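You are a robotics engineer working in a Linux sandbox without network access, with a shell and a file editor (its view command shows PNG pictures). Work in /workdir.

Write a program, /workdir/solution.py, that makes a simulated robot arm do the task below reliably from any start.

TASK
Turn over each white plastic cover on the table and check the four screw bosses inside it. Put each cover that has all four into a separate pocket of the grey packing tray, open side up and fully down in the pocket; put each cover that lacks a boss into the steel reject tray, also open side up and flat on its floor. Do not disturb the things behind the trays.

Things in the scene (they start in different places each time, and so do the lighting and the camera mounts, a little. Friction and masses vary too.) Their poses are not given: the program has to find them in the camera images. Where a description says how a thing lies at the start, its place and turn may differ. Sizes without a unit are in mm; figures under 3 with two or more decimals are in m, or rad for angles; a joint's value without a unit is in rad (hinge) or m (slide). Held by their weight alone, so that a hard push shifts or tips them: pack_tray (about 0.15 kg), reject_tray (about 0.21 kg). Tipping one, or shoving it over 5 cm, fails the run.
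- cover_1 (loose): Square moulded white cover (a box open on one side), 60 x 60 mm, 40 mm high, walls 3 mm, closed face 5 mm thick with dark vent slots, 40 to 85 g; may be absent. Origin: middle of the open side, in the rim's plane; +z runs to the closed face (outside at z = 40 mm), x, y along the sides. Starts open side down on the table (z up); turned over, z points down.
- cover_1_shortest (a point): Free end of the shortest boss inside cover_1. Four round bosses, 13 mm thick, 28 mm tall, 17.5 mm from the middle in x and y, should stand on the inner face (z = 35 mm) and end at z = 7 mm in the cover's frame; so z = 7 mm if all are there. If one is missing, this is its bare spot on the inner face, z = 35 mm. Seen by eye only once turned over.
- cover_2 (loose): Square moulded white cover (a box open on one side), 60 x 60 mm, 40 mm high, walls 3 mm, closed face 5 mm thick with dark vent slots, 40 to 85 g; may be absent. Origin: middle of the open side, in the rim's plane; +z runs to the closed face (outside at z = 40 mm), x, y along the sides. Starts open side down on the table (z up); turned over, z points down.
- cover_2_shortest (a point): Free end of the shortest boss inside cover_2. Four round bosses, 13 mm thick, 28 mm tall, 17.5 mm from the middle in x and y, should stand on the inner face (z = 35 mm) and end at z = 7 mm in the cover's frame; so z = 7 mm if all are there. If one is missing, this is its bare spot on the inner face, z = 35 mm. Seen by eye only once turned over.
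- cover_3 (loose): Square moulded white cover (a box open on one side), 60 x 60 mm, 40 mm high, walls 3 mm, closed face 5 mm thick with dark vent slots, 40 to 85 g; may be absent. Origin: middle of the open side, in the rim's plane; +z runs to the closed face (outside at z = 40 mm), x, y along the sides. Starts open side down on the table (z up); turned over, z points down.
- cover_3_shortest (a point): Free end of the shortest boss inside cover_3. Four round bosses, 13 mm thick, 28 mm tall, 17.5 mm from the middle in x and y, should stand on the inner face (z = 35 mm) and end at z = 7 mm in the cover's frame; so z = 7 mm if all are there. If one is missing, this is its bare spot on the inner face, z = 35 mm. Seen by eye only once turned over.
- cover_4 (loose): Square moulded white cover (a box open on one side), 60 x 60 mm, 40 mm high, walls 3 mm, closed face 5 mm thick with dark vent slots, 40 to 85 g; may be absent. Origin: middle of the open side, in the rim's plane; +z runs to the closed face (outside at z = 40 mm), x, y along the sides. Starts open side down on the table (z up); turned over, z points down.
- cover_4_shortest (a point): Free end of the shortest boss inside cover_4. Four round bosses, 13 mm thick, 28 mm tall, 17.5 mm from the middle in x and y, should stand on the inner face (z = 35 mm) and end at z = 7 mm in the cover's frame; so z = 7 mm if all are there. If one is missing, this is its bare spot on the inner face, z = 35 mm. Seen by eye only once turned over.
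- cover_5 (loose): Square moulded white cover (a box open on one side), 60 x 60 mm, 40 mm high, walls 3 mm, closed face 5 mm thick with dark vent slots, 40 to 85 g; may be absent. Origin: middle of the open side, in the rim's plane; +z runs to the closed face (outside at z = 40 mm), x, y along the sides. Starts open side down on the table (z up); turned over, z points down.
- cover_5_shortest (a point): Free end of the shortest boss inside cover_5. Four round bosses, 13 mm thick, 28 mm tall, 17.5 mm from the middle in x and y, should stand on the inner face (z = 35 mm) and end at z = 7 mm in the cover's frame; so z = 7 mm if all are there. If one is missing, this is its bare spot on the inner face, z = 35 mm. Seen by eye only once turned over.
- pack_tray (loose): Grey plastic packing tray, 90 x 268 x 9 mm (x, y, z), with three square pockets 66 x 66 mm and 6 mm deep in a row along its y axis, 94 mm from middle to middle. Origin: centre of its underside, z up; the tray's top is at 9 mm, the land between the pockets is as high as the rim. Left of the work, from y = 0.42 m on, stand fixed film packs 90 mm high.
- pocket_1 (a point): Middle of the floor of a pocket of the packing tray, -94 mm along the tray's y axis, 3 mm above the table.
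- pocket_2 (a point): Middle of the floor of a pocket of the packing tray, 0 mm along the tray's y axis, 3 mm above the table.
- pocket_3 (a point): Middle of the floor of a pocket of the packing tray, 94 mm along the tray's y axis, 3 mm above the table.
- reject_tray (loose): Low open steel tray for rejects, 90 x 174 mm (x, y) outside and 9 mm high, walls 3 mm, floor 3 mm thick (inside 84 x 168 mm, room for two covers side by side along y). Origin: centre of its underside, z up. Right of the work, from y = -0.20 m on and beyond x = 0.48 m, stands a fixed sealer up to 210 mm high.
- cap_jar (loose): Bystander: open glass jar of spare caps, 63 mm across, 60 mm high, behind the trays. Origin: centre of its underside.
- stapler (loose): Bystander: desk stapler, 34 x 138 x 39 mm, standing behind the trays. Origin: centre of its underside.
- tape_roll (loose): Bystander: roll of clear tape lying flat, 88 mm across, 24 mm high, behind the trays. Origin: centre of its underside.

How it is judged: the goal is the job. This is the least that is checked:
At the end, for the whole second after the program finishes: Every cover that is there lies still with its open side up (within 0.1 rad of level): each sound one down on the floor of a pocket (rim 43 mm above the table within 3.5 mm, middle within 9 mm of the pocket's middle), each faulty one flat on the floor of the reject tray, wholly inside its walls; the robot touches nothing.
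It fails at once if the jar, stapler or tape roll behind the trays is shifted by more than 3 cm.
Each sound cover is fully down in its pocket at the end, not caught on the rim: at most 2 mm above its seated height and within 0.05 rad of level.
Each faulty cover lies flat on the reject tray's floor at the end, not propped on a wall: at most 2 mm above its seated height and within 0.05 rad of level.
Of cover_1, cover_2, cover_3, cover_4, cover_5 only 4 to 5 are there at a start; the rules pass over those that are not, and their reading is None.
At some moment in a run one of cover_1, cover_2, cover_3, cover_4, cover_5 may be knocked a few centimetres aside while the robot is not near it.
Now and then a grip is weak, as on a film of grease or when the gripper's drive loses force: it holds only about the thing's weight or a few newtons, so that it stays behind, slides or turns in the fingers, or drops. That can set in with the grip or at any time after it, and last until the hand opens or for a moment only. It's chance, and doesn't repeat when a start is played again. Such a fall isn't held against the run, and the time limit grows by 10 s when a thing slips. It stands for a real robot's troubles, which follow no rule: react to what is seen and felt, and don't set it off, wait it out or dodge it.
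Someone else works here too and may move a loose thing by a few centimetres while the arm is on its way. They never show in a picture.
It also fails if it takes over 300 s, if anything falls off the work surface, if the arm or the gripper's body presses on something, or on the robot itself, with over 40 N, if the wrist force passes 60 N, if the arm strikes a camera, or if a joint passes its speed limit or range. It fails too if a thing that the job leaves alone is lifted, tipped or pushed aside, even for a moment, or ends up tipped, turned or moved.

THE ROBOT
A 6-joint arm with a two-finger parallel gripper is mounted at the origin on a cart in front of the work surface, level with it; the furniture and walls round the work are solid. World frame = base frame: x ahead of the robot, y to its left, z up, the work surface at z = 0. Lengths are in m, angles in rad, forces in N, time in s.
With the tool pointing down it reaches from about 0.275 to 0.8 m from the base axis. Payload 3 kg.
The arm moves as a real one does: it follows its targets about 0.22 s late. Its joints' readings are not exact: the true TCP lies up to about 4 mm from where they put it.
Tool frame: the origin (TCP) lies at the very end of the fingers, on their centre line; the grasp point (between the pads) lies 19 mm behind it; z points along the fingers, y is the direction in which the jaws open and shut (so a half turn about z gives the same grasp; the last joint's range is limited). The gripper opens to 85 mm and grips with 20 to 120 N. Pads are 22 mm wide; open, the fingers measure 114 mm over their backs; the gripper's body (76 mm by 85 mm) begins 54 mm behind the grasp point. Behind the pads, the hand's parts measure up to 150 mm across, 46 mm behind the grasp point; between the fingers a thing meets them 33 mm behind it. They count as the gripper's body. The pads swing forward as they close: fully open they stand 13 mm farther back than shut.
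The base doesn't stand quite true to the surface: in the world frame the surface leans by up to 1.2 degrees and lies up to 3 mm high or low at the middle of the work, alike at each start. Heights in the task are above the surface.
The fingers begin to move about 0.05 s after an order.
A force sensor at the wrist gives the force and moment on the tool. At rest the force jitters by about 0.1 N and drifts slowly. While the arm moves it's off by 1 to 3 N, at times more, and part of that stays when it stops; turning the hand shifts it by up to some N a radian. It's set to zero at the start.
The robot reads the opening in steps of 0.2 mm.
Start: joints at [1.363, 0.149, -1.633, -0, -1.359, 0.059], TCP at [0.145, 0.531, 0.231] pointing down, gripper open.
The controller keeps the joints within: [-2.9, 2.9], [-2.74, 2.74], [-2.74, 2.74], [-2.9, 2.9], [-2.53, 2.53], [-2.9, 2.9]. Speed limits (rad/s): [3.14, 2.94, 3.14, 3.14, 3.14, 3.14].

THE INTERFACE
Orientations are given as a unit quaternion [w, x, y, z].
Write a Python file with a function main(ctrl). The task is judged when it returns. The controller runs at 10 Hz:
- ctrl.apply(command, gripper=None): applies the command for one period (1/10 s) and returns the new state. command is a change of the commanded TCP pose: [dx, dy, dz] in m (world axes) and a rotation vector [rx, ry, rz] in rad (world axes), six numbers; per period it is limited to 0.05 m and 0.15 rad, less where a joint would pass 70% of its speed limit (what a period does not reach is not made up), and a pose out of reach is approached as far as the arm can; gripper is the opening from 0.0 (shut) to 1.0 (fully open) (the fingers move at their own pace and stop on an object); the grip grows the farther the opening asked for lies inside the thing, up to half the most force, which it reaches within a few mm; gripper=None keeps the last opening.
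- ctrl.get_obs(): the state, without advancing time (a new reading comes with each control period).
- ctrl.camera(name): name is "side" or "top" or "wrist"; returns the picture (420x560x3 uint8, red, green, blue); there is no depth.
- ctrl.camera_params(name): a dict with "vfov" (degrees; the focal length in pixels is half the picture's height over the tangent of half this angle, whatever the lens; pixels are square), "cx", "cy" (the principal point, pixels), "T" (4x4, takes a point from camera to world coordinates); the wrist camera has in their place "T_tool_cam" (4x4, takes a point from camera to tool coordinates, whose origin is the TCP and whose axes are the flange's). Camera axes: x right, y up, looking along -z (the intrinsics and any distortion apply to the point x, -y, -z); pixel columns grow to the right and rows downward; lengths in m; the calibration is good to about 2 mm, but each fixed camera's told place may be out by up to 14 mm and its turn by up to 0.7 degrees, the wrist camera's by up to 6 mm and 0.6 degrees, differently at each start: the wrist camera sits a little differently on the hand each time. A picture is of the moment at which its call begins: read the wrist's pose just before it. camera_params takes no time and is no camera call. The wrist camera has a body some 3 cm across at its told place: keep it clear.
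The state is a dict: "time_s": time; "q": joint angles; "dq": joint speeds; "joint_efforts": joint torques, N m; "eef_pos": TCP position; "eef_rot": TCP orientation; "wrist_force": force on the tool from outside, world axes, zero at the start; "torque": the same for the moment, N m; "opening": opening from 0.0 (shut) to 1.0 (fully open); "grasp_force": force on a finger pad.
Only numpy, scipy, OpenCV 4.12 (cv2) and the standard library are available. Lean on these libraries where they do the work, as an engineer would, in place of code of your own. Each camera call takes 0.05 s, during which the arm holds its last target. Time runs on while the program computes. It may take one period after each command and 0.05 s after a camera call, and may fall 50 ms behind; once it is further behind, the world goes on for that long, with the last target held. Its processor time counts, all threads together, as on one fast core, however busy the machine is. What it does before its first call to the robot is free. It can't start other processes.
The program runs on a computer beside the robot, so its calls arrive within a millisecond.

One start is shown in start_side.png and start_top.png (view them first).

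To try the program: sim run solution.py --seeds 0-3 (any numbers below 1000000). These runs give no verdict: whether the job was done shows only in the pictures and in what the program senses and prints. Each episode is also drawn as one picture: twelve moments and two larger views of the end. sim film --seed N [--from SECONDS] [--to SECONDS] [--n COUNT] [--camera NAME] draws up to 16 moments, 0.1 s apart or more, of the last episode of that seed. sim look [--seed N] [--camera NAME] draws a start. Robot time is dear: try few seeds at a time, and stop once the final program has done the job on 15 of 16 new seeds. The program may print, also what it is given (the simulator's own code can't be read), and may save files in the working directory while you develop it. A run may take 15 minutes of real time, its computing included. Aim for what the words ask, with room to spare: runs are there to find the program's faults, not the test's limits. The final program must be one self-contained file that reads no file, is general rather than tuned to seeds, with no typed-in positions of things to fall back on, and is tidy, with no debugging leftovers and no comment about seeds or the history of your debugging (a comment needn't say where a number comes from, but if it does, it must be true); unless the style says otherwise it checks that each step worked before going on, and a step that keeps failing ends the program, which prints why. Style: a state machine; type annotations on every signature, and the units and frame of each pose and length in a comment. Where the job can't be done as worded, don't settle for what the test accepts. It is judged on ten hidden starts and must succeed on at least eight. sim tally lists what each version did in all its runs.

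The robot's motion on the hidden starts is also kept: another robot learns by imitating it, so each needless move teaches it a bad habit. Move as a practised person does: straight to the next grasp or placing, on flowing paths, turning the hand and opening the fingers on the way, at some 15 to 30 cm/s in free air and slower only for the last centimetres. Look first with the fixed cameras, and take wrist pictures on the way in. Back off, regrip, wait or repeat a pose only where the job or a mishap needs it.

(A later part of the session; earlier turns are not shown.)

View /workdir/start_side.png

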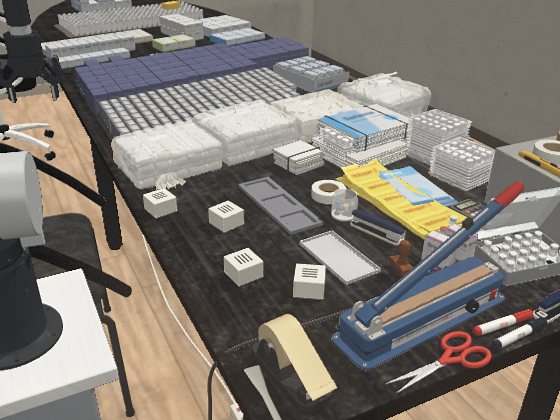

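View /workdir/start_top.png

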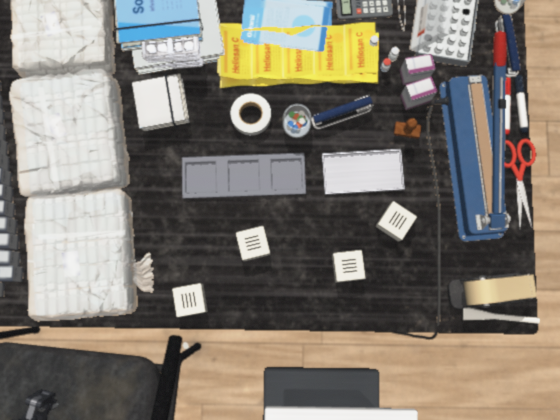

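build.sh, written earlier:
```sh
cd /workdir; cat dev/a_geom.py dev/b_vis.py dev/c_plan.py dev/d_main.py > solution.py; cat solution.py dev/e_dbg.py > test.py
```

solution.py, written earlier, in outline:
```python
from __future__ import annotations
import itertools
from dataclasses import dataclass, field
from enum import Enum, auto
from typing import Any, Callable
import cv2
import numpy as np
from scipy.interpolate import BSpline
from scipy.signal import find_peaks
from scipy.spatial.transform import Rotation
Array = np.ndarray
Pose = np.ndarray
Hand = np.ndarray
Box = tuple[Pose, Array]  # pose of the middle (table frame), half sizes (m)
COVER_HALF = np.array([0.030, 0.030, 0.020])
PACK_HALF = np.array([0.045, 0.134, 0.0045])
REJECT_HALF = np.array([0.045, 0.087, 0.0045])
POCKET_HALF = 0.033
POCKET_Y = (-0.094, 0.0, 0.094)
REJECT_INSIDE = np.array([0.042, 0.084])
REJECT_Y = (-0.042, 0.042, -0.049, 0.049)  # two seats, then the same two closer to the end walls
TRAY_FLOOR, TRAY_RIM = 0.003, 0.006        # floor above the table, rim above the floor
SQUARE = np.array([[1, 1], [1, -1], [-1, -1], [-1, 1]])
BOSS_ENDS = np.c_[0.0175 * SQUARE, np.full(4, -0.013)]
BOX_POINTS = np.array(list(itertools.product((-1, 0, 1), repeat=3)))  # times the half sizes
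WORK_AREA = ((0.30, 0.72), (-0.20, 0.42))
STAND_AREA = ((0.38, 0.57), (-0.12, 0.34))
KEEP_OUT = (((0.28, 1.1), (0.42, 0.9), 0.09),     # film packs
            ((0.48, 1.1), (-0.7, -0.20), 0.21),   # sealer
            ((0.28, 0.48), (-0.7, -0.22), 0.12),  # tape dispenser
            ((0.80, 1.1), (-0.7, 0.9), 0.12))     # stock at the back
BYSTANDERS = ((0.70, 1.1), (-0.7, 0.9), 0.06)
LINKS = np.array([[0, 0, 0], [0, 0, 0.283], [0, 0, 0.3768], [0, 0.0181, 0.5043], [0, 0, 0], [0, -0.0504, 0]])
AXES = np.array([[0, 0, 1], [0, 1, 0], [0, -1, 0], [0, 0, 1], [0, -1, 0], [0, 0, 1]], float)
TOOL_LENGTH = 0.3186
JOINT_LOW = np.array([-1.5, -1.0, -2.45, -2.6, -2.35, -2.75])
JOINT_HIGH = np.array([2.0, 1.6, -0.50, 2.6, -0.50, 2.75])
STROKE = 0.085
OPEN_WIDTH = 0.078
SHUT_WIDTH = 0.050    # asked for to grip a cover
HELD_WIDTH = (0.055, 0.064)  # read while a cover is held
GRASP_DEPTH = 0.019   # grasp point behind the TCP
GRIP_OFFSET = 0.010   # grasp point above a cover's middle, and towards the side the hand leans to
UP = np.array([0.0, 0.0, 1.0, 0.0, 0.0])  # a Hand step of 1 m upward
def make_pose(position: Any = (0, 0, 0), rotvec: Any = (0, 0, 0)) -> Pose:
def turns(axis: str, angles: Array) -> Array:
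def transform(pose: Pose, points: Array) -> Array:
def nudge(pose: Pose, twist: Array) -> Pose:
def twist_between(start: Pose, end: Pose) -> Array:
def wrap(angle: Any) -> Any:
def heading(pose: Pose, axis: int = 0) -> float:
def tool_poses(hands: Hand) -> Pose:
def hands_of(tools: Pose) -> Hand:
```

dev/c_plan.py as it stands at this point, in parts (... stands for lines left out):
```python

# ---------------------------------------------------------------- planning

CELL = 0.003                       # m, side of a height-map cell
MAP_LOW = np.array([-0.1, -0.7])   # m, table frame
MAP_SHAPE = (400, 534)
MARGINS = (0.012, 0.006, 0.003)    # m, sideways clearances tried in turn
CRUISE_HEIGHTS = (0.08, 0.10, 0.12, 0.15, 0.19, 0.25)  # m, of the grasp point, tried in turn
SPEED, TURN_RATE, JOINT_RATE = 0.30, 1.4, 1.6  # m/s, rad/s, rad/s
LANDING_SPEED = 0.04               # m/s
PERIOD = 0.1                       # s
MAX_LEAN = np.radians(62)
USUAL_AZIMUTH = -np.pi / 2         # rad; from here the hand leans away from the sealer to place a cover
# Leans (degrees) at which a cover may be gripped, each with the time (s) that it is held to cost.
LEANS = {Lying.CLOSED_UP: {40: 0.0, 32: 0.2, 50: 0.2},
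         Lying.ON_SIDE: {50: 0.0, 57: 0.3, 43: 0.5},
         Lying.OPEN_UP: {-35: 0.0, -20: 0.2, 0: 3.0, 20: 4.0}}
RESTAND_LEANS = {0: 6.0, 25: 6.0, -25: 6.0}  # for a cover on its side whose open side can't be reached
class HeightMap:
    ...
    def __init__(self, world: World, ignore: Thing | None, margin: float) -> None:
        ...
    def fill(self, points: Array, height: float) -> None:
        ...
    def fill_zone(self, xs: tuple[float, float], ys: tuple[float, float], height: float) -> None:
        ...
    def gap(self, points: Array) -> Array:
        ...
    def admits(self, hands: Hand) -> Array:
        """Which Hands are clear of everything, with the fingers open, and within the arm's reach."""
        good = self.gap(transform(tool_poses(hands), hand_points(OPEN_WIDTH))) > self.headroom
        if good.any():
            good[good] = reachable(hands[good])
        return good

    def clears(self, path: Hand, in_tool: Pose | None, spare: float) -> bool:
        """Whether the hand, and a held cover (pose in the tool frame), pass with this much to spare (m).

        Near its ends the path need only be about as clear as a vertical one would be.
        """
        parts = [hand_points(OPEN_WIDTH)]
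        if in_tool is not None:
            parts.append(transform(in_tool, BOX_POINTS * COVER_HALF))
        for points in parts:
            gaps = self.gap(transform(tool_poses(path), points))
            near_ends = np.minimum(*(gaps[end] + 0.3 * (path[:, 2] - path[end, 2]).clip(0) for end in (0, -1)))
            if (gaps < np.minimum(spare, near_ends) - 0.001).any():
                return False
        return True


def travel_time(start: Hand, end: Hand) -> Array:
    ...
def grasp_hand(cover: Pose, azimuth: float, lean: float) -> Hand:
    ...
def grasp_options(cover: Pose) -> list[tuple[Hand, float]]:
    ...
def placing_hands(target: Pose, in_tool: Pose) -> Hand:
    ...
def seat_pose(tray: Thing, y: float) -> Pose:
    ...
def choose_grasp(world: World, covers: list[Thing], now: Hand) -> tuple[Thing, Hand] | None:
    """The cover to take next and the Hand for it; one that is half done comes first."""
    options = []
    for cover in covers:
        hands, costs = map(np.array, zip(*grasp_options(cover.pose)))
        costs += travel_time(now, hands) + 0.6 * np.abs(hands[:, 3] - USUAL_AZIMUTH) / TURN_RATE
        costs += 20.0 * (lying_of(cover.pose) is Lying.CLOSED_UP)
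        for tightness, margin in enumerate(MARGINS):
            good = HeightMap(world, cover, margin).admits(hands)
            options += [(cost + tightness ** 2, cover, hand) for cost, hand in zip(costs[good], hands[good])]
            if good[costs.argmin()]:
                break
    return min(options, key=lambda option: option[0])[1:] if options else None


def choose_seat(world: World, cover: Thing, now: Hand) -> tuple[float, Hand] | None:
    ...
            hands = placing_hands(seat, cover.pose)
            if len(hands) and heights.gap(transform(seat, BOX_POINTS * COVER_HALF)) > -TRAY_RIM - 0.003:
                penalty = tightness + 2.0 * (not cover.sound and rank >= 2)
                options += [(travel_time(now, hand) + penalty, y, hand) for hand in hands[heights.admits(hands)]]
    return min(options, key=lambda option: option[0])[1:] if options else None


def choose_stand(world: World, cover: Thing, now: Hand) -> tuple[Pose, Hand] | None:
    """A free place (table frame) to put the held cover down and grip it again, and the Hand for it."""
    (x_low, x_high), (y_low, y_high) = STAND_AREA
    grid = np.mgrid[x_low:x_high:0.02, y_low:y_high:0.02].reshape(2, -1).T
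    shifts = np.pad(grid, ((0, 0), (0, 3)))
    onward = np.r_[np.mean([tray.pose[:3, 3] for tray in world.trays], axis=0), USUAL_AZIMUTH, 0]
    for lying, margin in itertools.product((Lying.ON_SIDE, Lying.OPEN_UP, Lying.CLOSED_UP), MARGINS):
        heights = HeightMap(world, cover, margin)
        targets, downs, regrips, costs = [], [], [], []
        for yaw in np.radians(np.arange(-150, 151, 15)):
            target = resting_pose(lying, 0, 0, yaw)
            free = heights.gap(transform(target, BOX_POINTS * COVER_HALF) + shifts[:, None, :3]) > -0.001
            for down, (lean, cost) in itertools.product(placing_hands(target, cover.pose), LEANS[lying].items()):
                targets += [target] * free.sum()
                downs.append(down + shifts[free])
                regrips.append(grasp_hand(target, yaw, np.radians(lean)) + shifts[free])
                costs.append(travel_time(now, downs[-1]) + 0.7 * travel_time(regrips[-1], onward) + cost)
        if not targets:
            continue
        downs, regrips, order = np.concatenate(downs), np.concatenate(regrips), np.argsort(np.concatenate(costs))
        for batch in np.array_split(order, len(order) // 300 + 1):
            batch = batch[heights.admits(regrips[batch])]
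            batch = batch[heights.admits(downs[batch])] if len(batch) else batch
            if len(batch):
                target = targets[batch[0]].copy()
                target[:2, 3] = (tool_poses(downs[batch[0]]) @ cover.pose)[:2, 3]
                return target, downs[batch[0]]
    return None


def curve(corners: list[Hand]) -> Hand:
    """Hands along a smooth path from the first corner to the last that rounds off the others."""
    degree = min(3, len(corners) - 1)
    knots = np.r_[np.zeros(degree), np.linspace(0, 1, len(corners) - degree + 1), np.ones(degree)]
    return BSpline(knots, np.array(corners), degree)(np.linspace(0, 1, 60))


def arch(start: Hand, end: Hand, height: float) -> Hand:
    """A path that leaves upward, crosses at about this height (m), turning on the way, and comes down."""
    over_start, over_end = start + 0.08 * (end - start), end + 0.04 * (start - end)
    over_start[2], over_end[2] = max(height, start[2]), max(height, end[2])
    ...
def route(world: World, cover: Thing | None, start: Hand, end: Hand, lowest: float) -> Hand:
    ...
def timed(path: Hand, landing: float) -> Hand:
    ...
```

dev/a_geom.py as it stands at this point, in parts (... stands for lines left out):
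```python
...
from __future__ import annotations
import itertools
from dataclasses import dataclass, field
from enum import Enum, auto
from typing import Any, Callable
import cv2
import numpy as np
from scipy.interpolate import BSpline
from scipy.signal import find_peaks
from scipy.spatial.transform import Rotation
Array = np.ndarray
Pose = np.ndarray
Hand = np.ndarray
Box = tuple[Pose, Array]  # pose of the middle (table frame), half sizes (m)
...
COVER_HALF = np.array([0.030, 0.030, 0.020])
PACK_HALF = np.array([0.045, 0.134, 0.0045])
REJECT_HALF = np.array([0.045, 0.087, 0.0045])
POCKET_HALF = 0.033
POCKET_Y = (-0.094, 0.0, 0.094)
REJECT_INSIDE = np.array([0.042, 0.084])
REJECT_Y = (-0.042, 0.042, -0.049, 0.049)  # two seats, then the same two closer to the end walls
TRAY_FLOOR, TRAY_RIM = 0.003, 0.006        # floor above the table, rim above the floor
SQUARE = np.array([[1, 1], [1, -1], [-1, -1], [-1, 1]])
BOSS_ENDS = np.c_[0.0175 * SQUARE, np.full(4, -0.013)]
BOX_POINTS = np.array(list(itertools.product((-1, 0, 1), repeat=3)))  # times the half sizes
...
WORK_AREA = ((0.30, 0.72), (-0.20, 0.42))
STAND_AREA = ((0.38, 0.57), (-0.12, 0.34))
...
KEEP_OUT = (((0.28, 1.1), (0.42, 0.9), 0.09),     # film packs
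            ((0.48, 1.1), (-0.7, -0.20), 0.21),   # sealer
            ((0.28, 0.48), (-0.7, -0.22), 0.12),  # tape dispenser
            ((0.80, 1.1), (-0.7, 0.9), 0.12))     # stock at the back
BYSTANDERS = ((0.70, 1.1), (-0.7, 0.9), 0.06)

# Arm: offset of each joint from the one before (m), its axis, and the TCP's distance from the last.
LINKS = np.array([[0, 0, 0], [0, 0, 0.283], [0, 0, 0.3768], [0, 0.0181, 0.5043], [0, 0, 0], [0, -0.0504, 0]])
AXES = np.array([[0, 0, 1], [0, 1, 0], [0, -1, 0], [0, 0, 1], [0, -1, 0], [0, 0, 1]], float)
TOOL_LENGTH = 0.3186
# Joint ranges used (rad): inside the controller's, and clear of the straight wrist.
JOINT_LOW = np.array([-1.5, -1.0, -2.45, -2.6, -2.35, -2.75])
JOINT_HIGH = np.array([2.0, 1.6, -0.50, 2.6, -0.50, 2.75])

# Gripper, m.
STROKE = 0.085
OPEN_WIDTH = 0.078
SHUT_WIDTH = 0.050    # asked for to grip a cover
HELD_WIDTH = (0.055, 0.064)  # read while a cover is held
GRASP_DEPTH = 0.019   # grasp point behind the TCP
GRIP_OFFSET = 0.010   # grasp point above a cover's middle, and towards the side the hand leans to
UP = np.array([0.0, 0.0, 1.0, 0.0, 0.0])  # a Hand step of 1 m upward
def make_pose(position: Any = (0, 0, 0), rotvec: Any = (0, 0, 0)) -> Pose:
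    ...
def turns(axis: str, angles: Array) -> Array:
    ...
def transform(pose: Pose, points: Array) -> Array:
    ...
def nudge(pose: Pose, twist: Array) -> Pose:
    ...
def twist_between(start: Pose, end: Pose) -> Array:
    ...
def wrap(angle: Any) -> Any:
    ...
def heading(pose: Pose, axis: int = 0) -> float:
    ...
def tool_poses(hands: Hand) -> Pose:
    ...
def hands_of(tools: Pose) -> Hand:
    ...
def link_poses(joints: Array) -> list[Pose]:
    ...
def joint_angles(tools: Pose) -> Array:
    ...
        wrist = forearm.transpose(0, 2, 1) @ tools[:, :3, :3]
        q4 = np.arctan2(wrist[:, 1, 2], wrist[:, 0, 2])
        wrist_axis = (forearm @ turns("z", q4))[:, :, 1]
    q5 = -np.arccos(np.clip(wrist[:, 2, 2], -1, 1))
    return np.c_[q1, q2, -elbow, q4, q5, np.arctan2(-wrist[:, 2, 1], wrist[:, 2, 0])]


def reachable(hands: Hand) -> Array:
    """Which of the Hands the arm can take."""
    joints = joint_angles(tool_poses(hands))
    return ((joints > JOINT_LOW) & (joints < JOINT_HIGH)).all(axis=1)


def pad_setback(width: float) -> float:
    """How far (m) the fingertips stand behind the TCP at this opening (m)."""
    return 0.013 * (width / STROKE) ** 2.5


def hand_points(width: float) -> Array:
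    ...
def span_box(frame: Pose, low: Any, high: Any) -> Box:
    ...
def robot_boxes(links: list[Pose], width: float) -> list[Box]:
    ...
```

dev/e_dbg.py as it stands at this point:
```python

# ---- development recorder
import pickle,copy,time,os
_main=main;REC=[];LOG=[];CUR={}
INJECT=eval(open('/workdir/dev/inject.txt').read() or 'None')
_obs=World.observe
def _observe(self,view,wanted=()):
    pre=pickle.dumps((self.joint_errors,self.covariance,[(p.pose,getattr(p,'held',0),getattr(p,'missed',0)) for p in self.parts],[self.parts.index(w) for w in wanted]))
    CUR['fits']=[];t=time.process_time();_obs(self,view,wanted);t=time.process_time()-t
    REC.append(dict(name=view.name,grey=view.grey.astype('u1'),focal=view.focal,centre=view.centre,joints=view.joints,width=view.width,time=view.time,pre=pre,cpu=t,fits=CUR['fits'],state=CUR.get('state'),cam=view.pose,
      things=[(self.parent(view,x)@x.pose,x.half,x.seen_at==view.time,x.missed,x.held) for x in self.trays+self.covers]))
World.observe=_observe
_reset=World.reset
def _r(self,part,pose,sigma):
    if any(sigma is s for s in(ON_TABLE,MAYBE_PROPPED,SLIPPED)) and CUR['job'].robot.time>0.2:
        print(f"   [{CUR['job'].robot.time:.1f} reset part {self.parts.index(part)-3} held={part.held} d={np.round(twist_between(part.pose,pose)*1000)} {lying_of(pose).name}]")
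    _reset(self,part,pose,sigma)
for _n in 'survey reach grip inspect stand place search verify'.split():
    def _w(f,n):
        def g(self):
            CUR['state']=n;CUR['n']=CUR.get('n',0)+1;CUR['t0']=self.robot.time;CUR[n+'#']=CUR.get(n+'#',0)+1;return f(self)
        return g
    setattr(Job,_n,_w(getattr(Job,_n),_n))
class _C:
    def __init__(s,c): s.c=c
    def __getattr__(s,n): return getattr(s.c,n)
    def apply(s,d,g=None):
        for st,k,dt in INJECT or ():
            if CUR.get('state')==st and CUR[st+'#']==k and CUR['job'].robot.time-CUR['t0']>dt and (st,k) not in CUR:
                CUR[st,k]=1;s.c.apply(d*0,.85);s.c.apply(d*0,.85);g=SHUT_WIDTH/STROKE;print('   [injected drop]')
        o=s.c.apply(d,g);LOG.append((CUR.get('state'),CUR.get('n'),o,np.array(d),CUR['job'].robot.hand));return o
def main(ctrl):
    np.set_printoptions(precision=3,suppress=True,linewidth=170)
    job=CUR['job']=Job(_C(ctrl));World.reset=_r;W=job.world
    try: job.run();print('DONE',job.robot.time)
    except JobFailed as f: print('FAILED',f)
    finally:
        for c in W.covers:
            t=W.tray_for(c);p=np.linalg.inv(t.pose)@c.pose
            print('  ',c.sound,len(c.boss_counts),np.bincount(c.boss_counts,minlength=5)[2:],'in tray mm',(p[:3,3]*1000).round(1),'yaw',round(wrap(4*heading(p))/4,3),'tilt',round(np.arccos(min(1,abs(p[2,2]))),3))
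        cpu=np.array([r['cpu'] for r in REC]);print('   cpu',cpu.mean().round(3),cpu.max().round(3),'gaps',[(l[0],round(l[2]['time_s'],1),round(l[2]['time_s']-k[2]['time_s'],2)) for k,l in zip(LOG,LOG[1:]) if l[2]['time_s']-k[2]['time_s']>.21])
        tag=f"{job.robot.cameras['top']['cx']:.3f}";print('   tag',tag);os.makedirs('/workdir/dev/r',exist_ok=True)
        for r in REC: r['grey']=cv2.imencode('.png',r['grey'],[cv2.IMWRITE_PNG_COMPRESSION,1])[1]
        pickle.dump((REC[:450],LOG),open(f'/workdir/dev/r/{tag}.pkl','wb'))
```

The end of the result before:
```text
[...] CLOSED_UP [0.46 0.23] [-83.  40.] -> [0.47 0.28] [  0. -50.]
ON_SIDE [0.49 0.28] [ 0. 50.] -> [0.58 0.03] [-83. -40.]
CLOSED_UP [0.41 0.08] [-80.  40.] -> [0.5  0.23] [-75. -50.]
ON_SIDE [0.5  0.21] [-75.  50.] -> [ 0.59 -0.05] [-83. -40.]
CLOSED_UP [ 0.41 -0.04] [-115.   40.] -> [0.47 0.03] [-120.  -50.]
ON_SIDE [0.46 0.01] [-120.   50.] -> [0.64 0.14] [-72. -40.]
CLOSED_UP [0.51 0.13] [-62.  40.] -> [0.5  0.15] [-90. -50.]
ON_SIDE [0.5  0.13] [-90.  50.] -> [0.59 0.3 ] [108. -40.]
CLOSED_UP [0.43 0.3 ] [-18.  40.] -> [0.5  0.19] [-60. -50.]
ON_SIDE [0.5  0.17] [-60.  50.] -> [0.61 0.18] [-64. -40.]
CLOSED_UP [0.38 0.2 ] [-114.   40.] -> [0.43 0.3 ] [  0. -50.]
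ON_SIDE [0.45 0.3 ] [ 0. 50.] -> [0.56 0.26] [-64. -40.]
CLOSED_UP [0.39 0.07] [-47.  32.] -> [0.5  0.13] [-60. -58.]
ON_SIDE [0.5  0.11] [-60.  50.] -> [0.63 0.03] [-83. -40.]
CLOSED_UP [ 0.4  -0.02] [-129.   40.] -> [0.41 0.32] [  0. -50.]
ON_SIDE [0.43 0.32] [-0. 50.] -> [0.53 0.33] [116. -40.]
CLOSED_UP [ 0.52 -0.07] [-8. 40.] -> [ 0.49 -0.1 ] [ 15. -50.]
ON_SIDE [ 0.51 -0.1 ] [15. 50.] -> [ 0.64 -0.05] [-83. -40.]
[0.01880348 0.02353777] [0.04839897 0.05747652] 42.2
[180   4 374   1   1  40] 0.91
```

```bash
cd /workdir; python3 - <<'E'
s=open('dev/c_plan.py').read()
a=s.index("def choose_stand");b=s.index("def curve")
s=s[:a]+'''def choose_stand(world: World, cover: Thing, now: Hand) -> tuple[Pose, Hand] | None:
    """A free place (table frame) to put the held cover down and grip it again, and the Hand for it."""
    (x_low, x_high), (y_low, y_high) = STAND_AREA
    grid = np.mgrid[x_low:x_high:0.02, y_low:y_high:0.02].reshape(2, -1).T
    shifts = np.pad(grid, ((0, 0), (0, 3)))
    onward = np.r_[np.mean([tray.pose[:3, 3] for tray in world.trays], axis=0), USUAL_AZIMUTH, 0]
    maps = [HeightMap(world, cover, margin) for margin in MARGINS]
    for lying in (Lying.ON_SIDE, Lying.OPEN_UP, Lying.CLOSED_UP):
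        targets, downs, regrips, costs = [], [], [], []
        for yaw in np.radians(np.arange(-150, 151, 15)):
            target = resting_pose(lying, 0, 0, yaw)
            free = maps[0].gap(transform(target, BOX_POINTS * COVER_HALF) + shifts[:, None, :3]) > -0.001
            for down, (lean, cost) in itertools.product(placing_hands(target, cover.pose), LEANS[lying].items()):
                targets += [target] * free.sum()
                downs.append(down + shifts[free])
                regrips.append(grasp_hand(target, yaw, np.radians(lean)) + shifts[free])
                costs.append(travel_time(now, downs[-1]) + 0.7 * travel_time(regrips[-1], onward) + cost)
        if not targets:
            continue
        downs, regrips, costs = np.concatenate(downs), np.concatenate(regrips), np.concatenate(costs)
        order = np.argsort((costs + TIGHT_COSTS[:, None]).ravel())
        for batch in np.array_split(order, len(order) // 400 + 1):
            tightness, index = np.divmod(batch, len(costs))
            good = np.zeros(len(batch), bool)
            for k, heights in enumerate(maps):
                good[tightness == k] = heights.admits(regrips[index[tightness == k]])
                good[good & (tightness == k)] = heights.admits(downs[index[good & (tightness == k)]])
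            if good.any():
                best = index[good.argmax()]
                target = targets[best].copy()
                target[:2, 3] = (tool_poses(downs[best]) @ cover.pose)[:2, 3]
                return target, downs[best]
    return None


'''+s[b:]
s=s.replace('''        good = self.gap(transform(tool_poses(hands), hand_points(OPEN_WIDTH))) > self.headroom
''','''        if not len(hands):
            return np.zeros(0, bool)
        good = self.gap(transform(tool_poses(hands), HAND_POINTS)) > self.headroom
''').replace("parts = [hand_points(OPEN_WIDTH)]","parts = [HAND_POINTS]")
s=s.replace("CRUISE_HEIGHTS =","TIGHT_COSTS = np.array([0.0, 0.5, 4.0])  # s, what making do with each of them is held to cost\nHAND_POINTS = hand_points(OPEN_WIDTH)\nCRUISE_HEIGHTS =",1)
s=s.replace("""        for tightness, margin in enumerate(MARGINS):
            good""","""        for margin, penalty in zip(MARGINS, TIGHT_COSTS):
            good""").replace("cost + tightness ** 2","cost + penalty")
open('dev/c_plan.py','w').write(s)
s=open('dev/plan_test.py').read()
s=s.replace("now=h\n    for k","now=h;Q.append(joint_angles(tool_poses(p)))\n    for k").replace("bad=0;","bad=0;Q=[];")
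s+="Q=np.array(Q);print(Q.min((0,1)),Q.max((0,1)),np.sort(Q[:,:,4].max(1))[-20:])\n"
open('dev/plan_test.py','w').write(s)
E
sh dev/build.sh; OMP_NUM_THREADS=1 OPENBLAS_NUM_THREADS=1 python3 dev/plan_test.py
```

```text
CLOSED_UP [0.4  0.33] [-54.  40.] -> [0.39 0.31] [-30. -50.]
ON_SIDE [0.41 0.3 ] [-30.  50.] -> [0.61 0.23] [-72. -40.]
CLOSED_UP [0.46 0.23] [-83.  40.] -> [0.47 0.28] [  0. -50.]
ON_SIDE [0.49 0.28] [ 0. 50.] -> [0.58 0.03] [-83. -40.]
CLOSED_UP [0.41 0.08] [-80.  40.] -> [0.5  0.23] [-75. -50.]
ON_SIDE [0.5  0.21] [-75.  50.] -> [ 0.59 -0.05] [-83. -40.]
CLOSED_UP [ 0.41 -0.04] [-115.   40.] -> [0.47 0.03] [-120.  -50.]
ON_SIDE [0.46 0.01] [-120.   50.] -> [0.64 0.14] [-72. -40.]
CLOSED_UP [0.51 0.13] [-62.  40.] -> [0.5  0.15] [-90. -50.]
ON_SIDE [0.5  0.13] [-90.  50.] -> [0.59 0.3 ] [108. -40.]
CLOSED_UP [0.43 0.3 ] [-18.  40.] -> [0.5  0.19] [-60. -50.]
ON_SIDE [0.5  0.17] [-60.  50.] -> [0.61 0.18] [-64. -40.]
CLOSED_UP [0.38 0.2 ] [-114.   40.] -> [0.43 0.3 ] [  0. -50.]
ON_SIDE [0.45 0.3 ] [ 0. 50.] -> [0.56 0.26] [-64. -40.]
CLOSED_UP [0.39 0.07] [-47.  32.] -> [0.5  0.13] [-60. -58.]
ON_SIDE [0.5  0.11] [-60.  50.] -> [0.63 0.03] [-83. -40.]
CLOSED_UP [ 0.4  -0.02] [-129.   40.] -> [0.41 0.32] [  0. -50.]
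ON_SIDE [0.43 0.32] [-0. 50.] -> [0.53 0.33] [116. -40.]
CLOSED_UP [ 0.52 -0.07] [-8. 40.] -> [ 0.49 -0.1 ] [ 15. -50.]
ON_SIDE [ 0.51 -0.1 ] [15. 50.] -> [ 0.64 -0.05] [-83. -40.]
[0.01578042 0.02369114] [0.03995895 0.05530882] 42.2
[180   5 373   1   1  40] 0.9116666666666666
[-0.73599718 -0.37101346 -2.58521494 -2.08256584 -2.06604853 -3.13183556] [ 1.36256327  1.23647783 -0.65544095  1.84590319 -0.10790329  3.13526049] [-0.40279368 -0.39178227 -0.38362483 -0.36648611 -0.36629634 -0.36506937
 -0.35539978 -0.35488574 -0.33621544 -0.32578451 -0.31347857 -0.30519895
 -0.30263956 -0.26511317 -0.263098   -0.26272479 -0.23380937 -0.22240034
 -0.20988987 -0.10790329]
```

```bash
cd /workdir; python3 - <<'E'
s=open('dev/a_geom.py').read()
a=s.index("def reachable");b=s.index("def pad_setback")
s=s[:a]+'''def reachable(hands: Hand, leeway: float = 0.0) -> Array:
    """Which of the Hands the arm can take, if its joints may pass the ranges used by this much (rad)."""
    joints = joint_angles(tool_poses(hands))
    unwound = np.abs(hands[:, 3] - np.arctan2(hands[:, 1], hands[:, 0])) < JOINT_HIGH[5]
    return unwound & ((joints > JOINT_LOW - leeway) & (joints < JOINT_HIGH + leeway)).all(axis=1)


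'''+s[b:]
s=s.replace("2.6, -0.50, 2.75]","2.6, -0.50, 2.7]").replace("-2.35, -2.75]","-2.35, -2.7]")
open('dev/a_geom.py','w').write(s)
s=open('dev/c_plan.py').read()
a=s.index("def arch");b=s.index("def timed")
s=s[:a]+'''def arch(start: Hand, end: Hand, height: float, upright: float) -> Hand:
    """A path that leaves upward, crosses at about this height (m), turning on the way, and comes down.

    upright, from 0 to 1, is how much of its lean the hand gives up while it crosses.
    """
    over_start, over_end = start + 0.08 * (end - start), end + 0.04 * (start - end)
    for corner, below in ((over_start, start), (over_end, end)):
        corner[2], corner[4] = max(height, below[2]), corner[4] * (1 - upright)
    rise, fall = over_start[2] - start[2], over_end[2] - end[2]
    return curve([start, start + UP * rise * 0.7, over_start, over_end,
                  end + UP * fall * 0.8, end + UP * fall * 0.4, end])


def route(world: World, cover: Thing | None, start: Hand, end: Hand, lowest: float) -> Hand:
    """The lowest arch between two Hands that is clear, in reach and crosses at least this high (m)."""
    heights = HeightMap(world, cover, MARGINS[2])
    in_tool = cover.pose if cover is not None and cover.held else None
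    for upright, height in itertools.product((0.0, 0.5, 1.0), CRUISE_HEIGHTS):
        path = arch(start, end, max(height, lowest), upright)
        if heights.clears(path, in_tool, 0.012) and reachable(path, 0.12).all():
            return path
    return arch(start, end, CRUISE_HEIGHTS[-2], 1.0)


'''+s[b:]
open('dev/c_plan.py','w').write(s)
E
sh dev/build.sh; OMP_NUM_THREADS=1 OPENBLAS_NUM_THREADS=1 python3 dev/plan_test.py | tail -n +21; sim run test.py --seeds 1-2
```

```text
5 stand Lying.CLOSED_UP
5 11 42.599999999999994
25 stand Lying.CLOSED_UP
25 11 41.599999999999994
31 noseat [-105.   43.] False
31 11 42.099999999999994
[0.01766219 0.02833694] [0.06702733 0.51124144] 42.400000000000006
[166  11 375   8   5  40] 0.9206611570247933
[-0.73599718 -0.56492418 -2.56802163 -2.08256584 -2.06604853 -2.4989363 ] [ 1.36256327  1.23647783 -0.65544095  1.84590319 -0.38197904  2.69736549] [-0.431747   -0.42784073 -0.42764171 -0.42723518 -0.42713661 -0.41615374
 -0.41199713 -0.40848164 -0.40759593 -0.40583975 -0.40401187 -0.40345156
 -0.40279368 -0.40177971 -0.40024228 -0.39842271 -0.39178227 -0.38456851
 -0.38362483 -0.38197904]
seed 1: ran (31.57 s, 0.33 s of it while the program computed)
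  peaks (forces smoothed over 0.04 s; joint_speed as a share of its limit): {'wrist_N': 23.76, 'joint_speed': 0.45}
  printed:
       [15.4 reset part 2 held=True d=[12.  0.  9.  0. -3. -0.] CLOSED_UP]
    15.4 s: the cover turned in the fingers, or its place is not free
    FAILED a cover is still not in its tray after 12 tries
       None 1 [0 0 1] in tray mm [-154.2  313.2   25.5] yaw 0.546 tilt 1.571
       None 0 [0 0 0] in tray mm [-153.7  -75.5   15.5] yaw 0.688 tilt 0.0
       None 0 [0 0 0] in tray mm [-142.7   83.3   15.5] yaw 0.348 tilt 0.001
       None 0 [0 0 0] in tray mm [-98.5 197.4  15.2] yaw 0.328 tilt 0.002
       None 0 [0 0 0] in tray mm [-76.5 303.5  15. ] yaw -0.04 tilt 0.003
       cpu 0.028 0.275 gaps [('stand', 9.0, 0.3), ('stand', 11.1, 0.3), ('stand', 13.1, 0.3), ('stand', 14.9, 0.3), ('stand', 15.7, 0.3), ('stand', 17.8, 0.3), ('stand', 19.8, 0.3), ('stand', 21.6, 0.3), ('stand', 23.5, 0.3), ('stand', 25.3, 0.3), ('stand', 27.2, 0.3), ('stand', 29.1, 0.3)]
       tag 286.019
seed 2: ran (124.87 s, 3.38 s of it while the program computed)
  peaks (forces smoothed over 0.04 s; joint_speed as a share of its limit): {'wrist_N': 22.69, 'joint_speed': 0.49}; upsets: ['cover_1 was moved 19 mm at 8.8 s', 'cover_5 knocked at 66.0 s']
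  printed:
       [6.1 reset part 0 held=False d=[-2.  2. -0. -2. -1.  2.] CLOSED_UP]
       [9.4 reset part 3 held=False d=[ 17.  -9.  -0.  -1.  -2. -15.] CLOSED_UP]
    11.0 s: placed a sound cover
       [12.3 reset part 2 held=True d=[  4.   0.  -0.  -0. 287.  -0.] CLOSED_UP]
       [13.0 reset part 2 held=True d=[  -4.   -0.    3.   -1. -193.   -0.] CLOSED_UP]
    13.9 s: the cover did not go into its seat (unseen)
    15.2 s: the cover did not go into its seat (unseen)
    17.1 s: the cover did not go into its seat (unseen)
    18.9 s: the cover did not go into its seat (unseen)
    18.9 s: no free seat can be reached with this grip
    25.6 s: placed a sound cover
    37.3 s: placed a sound cover
    40.3 s: the cover did not go into its seat (unseen)
    41.6 s: the cover did not go into its seat (unseen)
    43.5 s: the cover did not go into its seat (unseen)
    45.3 s: the cover did not go into its seat (unseen)
    45.3 s: no free seat can be reached with this grip
    51.9 s: placed a sound cover
    63.1 s: placed a sound cover
       [64.4 reset part 3 held=False d=[  3.   1.   1.   6. -10.  -4.] OPEN_UP]
       [68.1 reset part 5 held=True d=[  5.   0.   3.  -2. 109.  -0.] ON_SIDE]
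    75.8 s: placed a faulty cover
    81.9 s: placed a sound cover
    83.4 s: something moved while the hand was on its way
       [85.0 reset part 5 held=False d=[-3.  1.  0.  3. -3.  5.] OPEN_UP]
       [85.4 reset part 4 held=False d=[-0.  3.  0. -5. -1. -2.] OPEN_UP]
       [85.4 reset part 5 held=False d=[ 0.  2. 12. 18.  5. -1.] OPEN_UP]
    85.4 s: a cover is out of its seat
    89.2 s: the cover did not go into its seat (unseen)
    90.6 s: the cover did not go into its seat (unseen)
       [91.7 reset part 3 held=False d=[-1. -0.  0. -8. 11. -7.] OPEN_UP]
    92.4 s: the cover did not go into its seat (unseen)
    94.3 s: the cover did not go into its seat (unseen)
    94.3 s: no free seat can be reached with this grip
       [96.7 reset part 5 held=True d=[  437.   160.    34. -2194.  1261.  1011.] ON_SIDE]
    96.9 s: the cover met the table early
    103.7 s: placed a sound cover
    105.5 s: a cover is out of its seat
    107.4 s: something moved while the hand was on its way
       [109.5 reset part 2 held=False d=[ 5. -3.  1.  3. -3. -2.] OPEN_UP]
       [109.5 reset part 2 held=False d=[ -0.  -1.   0.  -5. -36.  14.] OPEN_UP]
    109.5 s: a cover is out of its seat
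    114.8 s: placed a faulty cover
       [116.8 reset part 5 held=False d=[-2.  2. -0. 25. -6. 10.] OPEN_UP]
       [117.0 reset part 4 held=False d=[ -3.  -4.  -0. -19.   0.  -2.] OPEN_UP]
    117.0 s: a placed cover is not where it was left
       [119.0 reset part 5 held=False d=[  1.  -3.  10. -41.  84.   3.] OPEN_UP]
       [119.1 reset part 4 held=False d=[  4.   3.   0.  -7. -16. -11.] OPEN_UP]
       [120.5 reset part 5 held=False d=[ -3.   3.   3. 173. 165.  -8.] OPEN_UP]
    120.5 s: something moved while the hand was on its way
    DONE 121.9
       False 137 [ 0 70 67] in tray mm [-1.  45.7 18. ] yaw 0.013 tilt 0.027
       True 12 [ 0  0 12] in tray mm [ 0.8 95.3 17.8] yaw -0.009 tilt 0.019
       True 67 [ 0 18 49] in tray mm [-3.2  2.7 18.1] yaw 0.004 tilt 0.012
       True 61 [ 0  1 60] in tray mm [  0.5 -94.1  17.6] yaw -0.001 tilt 0.033
       cpu 0.033 0.236 gaps [('reach', 110.4, 0.9), ('search', 118.3, 1.31)]
       tag 286.019
seed 1 drawn, picture: /workdir/pics/film_5_1.png
seed 2 drawn, picture: /workdir/pics/film_5_2.png
2 run
```

```bash
cd /workdir; sed -i "s|tag=f\"{job.robot.cameras\['top'\]\['cx'\]:.3f}\"|tag=f\"{job.robot.cameras['top']['T'][0][3]*1e4:.0f}_{job.robot.cameras['top']['T'][1][3]*1e4:.0f}\"|" dev/e_dbg.py; mv dev/r/286.019.pkl dev/r/s2.pkl
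cat > dev/show.py <<'E'
import sys,pickle;sys.path.insert(0,'/workdir')
from solution import *
np.set_printoptions(precision=3,suppress=True,linewidth=170)
def load(tag): return pickle.load(open(f'/workdir/dev/r/{tag}.pkl','rb'))
def view(r):
    v=View(r['name'],cv2.imdecode(r['grey'],0).astype('f4'),r['focal'],r['centre'],r['joints'],r['width'],r['time']);v.pose=r['cam'];return v
def world(r,boss=None):
    je,cov,parts,wanted=pickle.loads(r['pre']);W=World(np.eye(4),np.eye(4))
    for i,(p,h,m) in enumerate(parts):
        if i>=3:
            t=W.add(Thing,p,ON_TABLE);t.held=h;t.missed=m;t.half=[PACK_HALF,REJECT_HALF,COVER_HALF][min(i-3,2)];(W.trays if i<5 else W.covers).append(t)
        W.parts[i].pose=p
    W.joint_errors=je;W.covariance=cov;return W,tuple(W.parts[i] for i in wanted)
def draw(r,things=None):
    v=view(r);im=cv2.cvtColor(v.grey.astype('u1'),cv2.COLOR_GRAY2BGR)
    for k,(p,h,seen,miss,held) in enumerate(things or r['things']):
        if ((p[:3,3]-v.pose[:3,3])@v.pose[:3,2])>-.05: continue
        col=(0,255,0) if seen else (0,0,255) if miss else (0,200,255)
        pts=outline(v,h,p,12)[0]
        if is_cover(h) and v.eye_in(p)[2]<0: pts=np.r_[pts,transform(p,BOSS_ENDS)]
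        for u in v.project(pts):
            if abs(u).max()<1e3: cv2.circle(im,tuple(np.rint(u).astype(int)),1,col,-1)
        u=v.project(p[:3,3])
        if abs(u).max()<1e3: cv2.putText(im,str(k),tuple(u.astype(int)),0,.5,col,1)
    cv2.putText(im,f"{r['time']:.1f} {r['state']}",(5,20),0,.6,(0,255,255),2);return im
if __name__=='__main__':
    REC,LOG=load(sys.argv[1]);T=np.array([r['time'] for r in REC])
    ims=[draw(REC[np.abs(T-float(t)).argmin()]) for t in sys.argv[2:]]
    while len(ims)%3: ims.append(ims[0]*0)
    cv2.imwrite('/workdir/dev/m.png',np.vstack([np.hstack(ims[i:i+3]) for i in range(0,len(ims),3)]))
E
python3 dev/show.py s2 11.8 12.2 12.9 13.6 16.8 39.5 40.1 62.5 68 82.5 85.2 122
```

View /workdir/dev/m.png

View /workdir/pics/film_5_1.png

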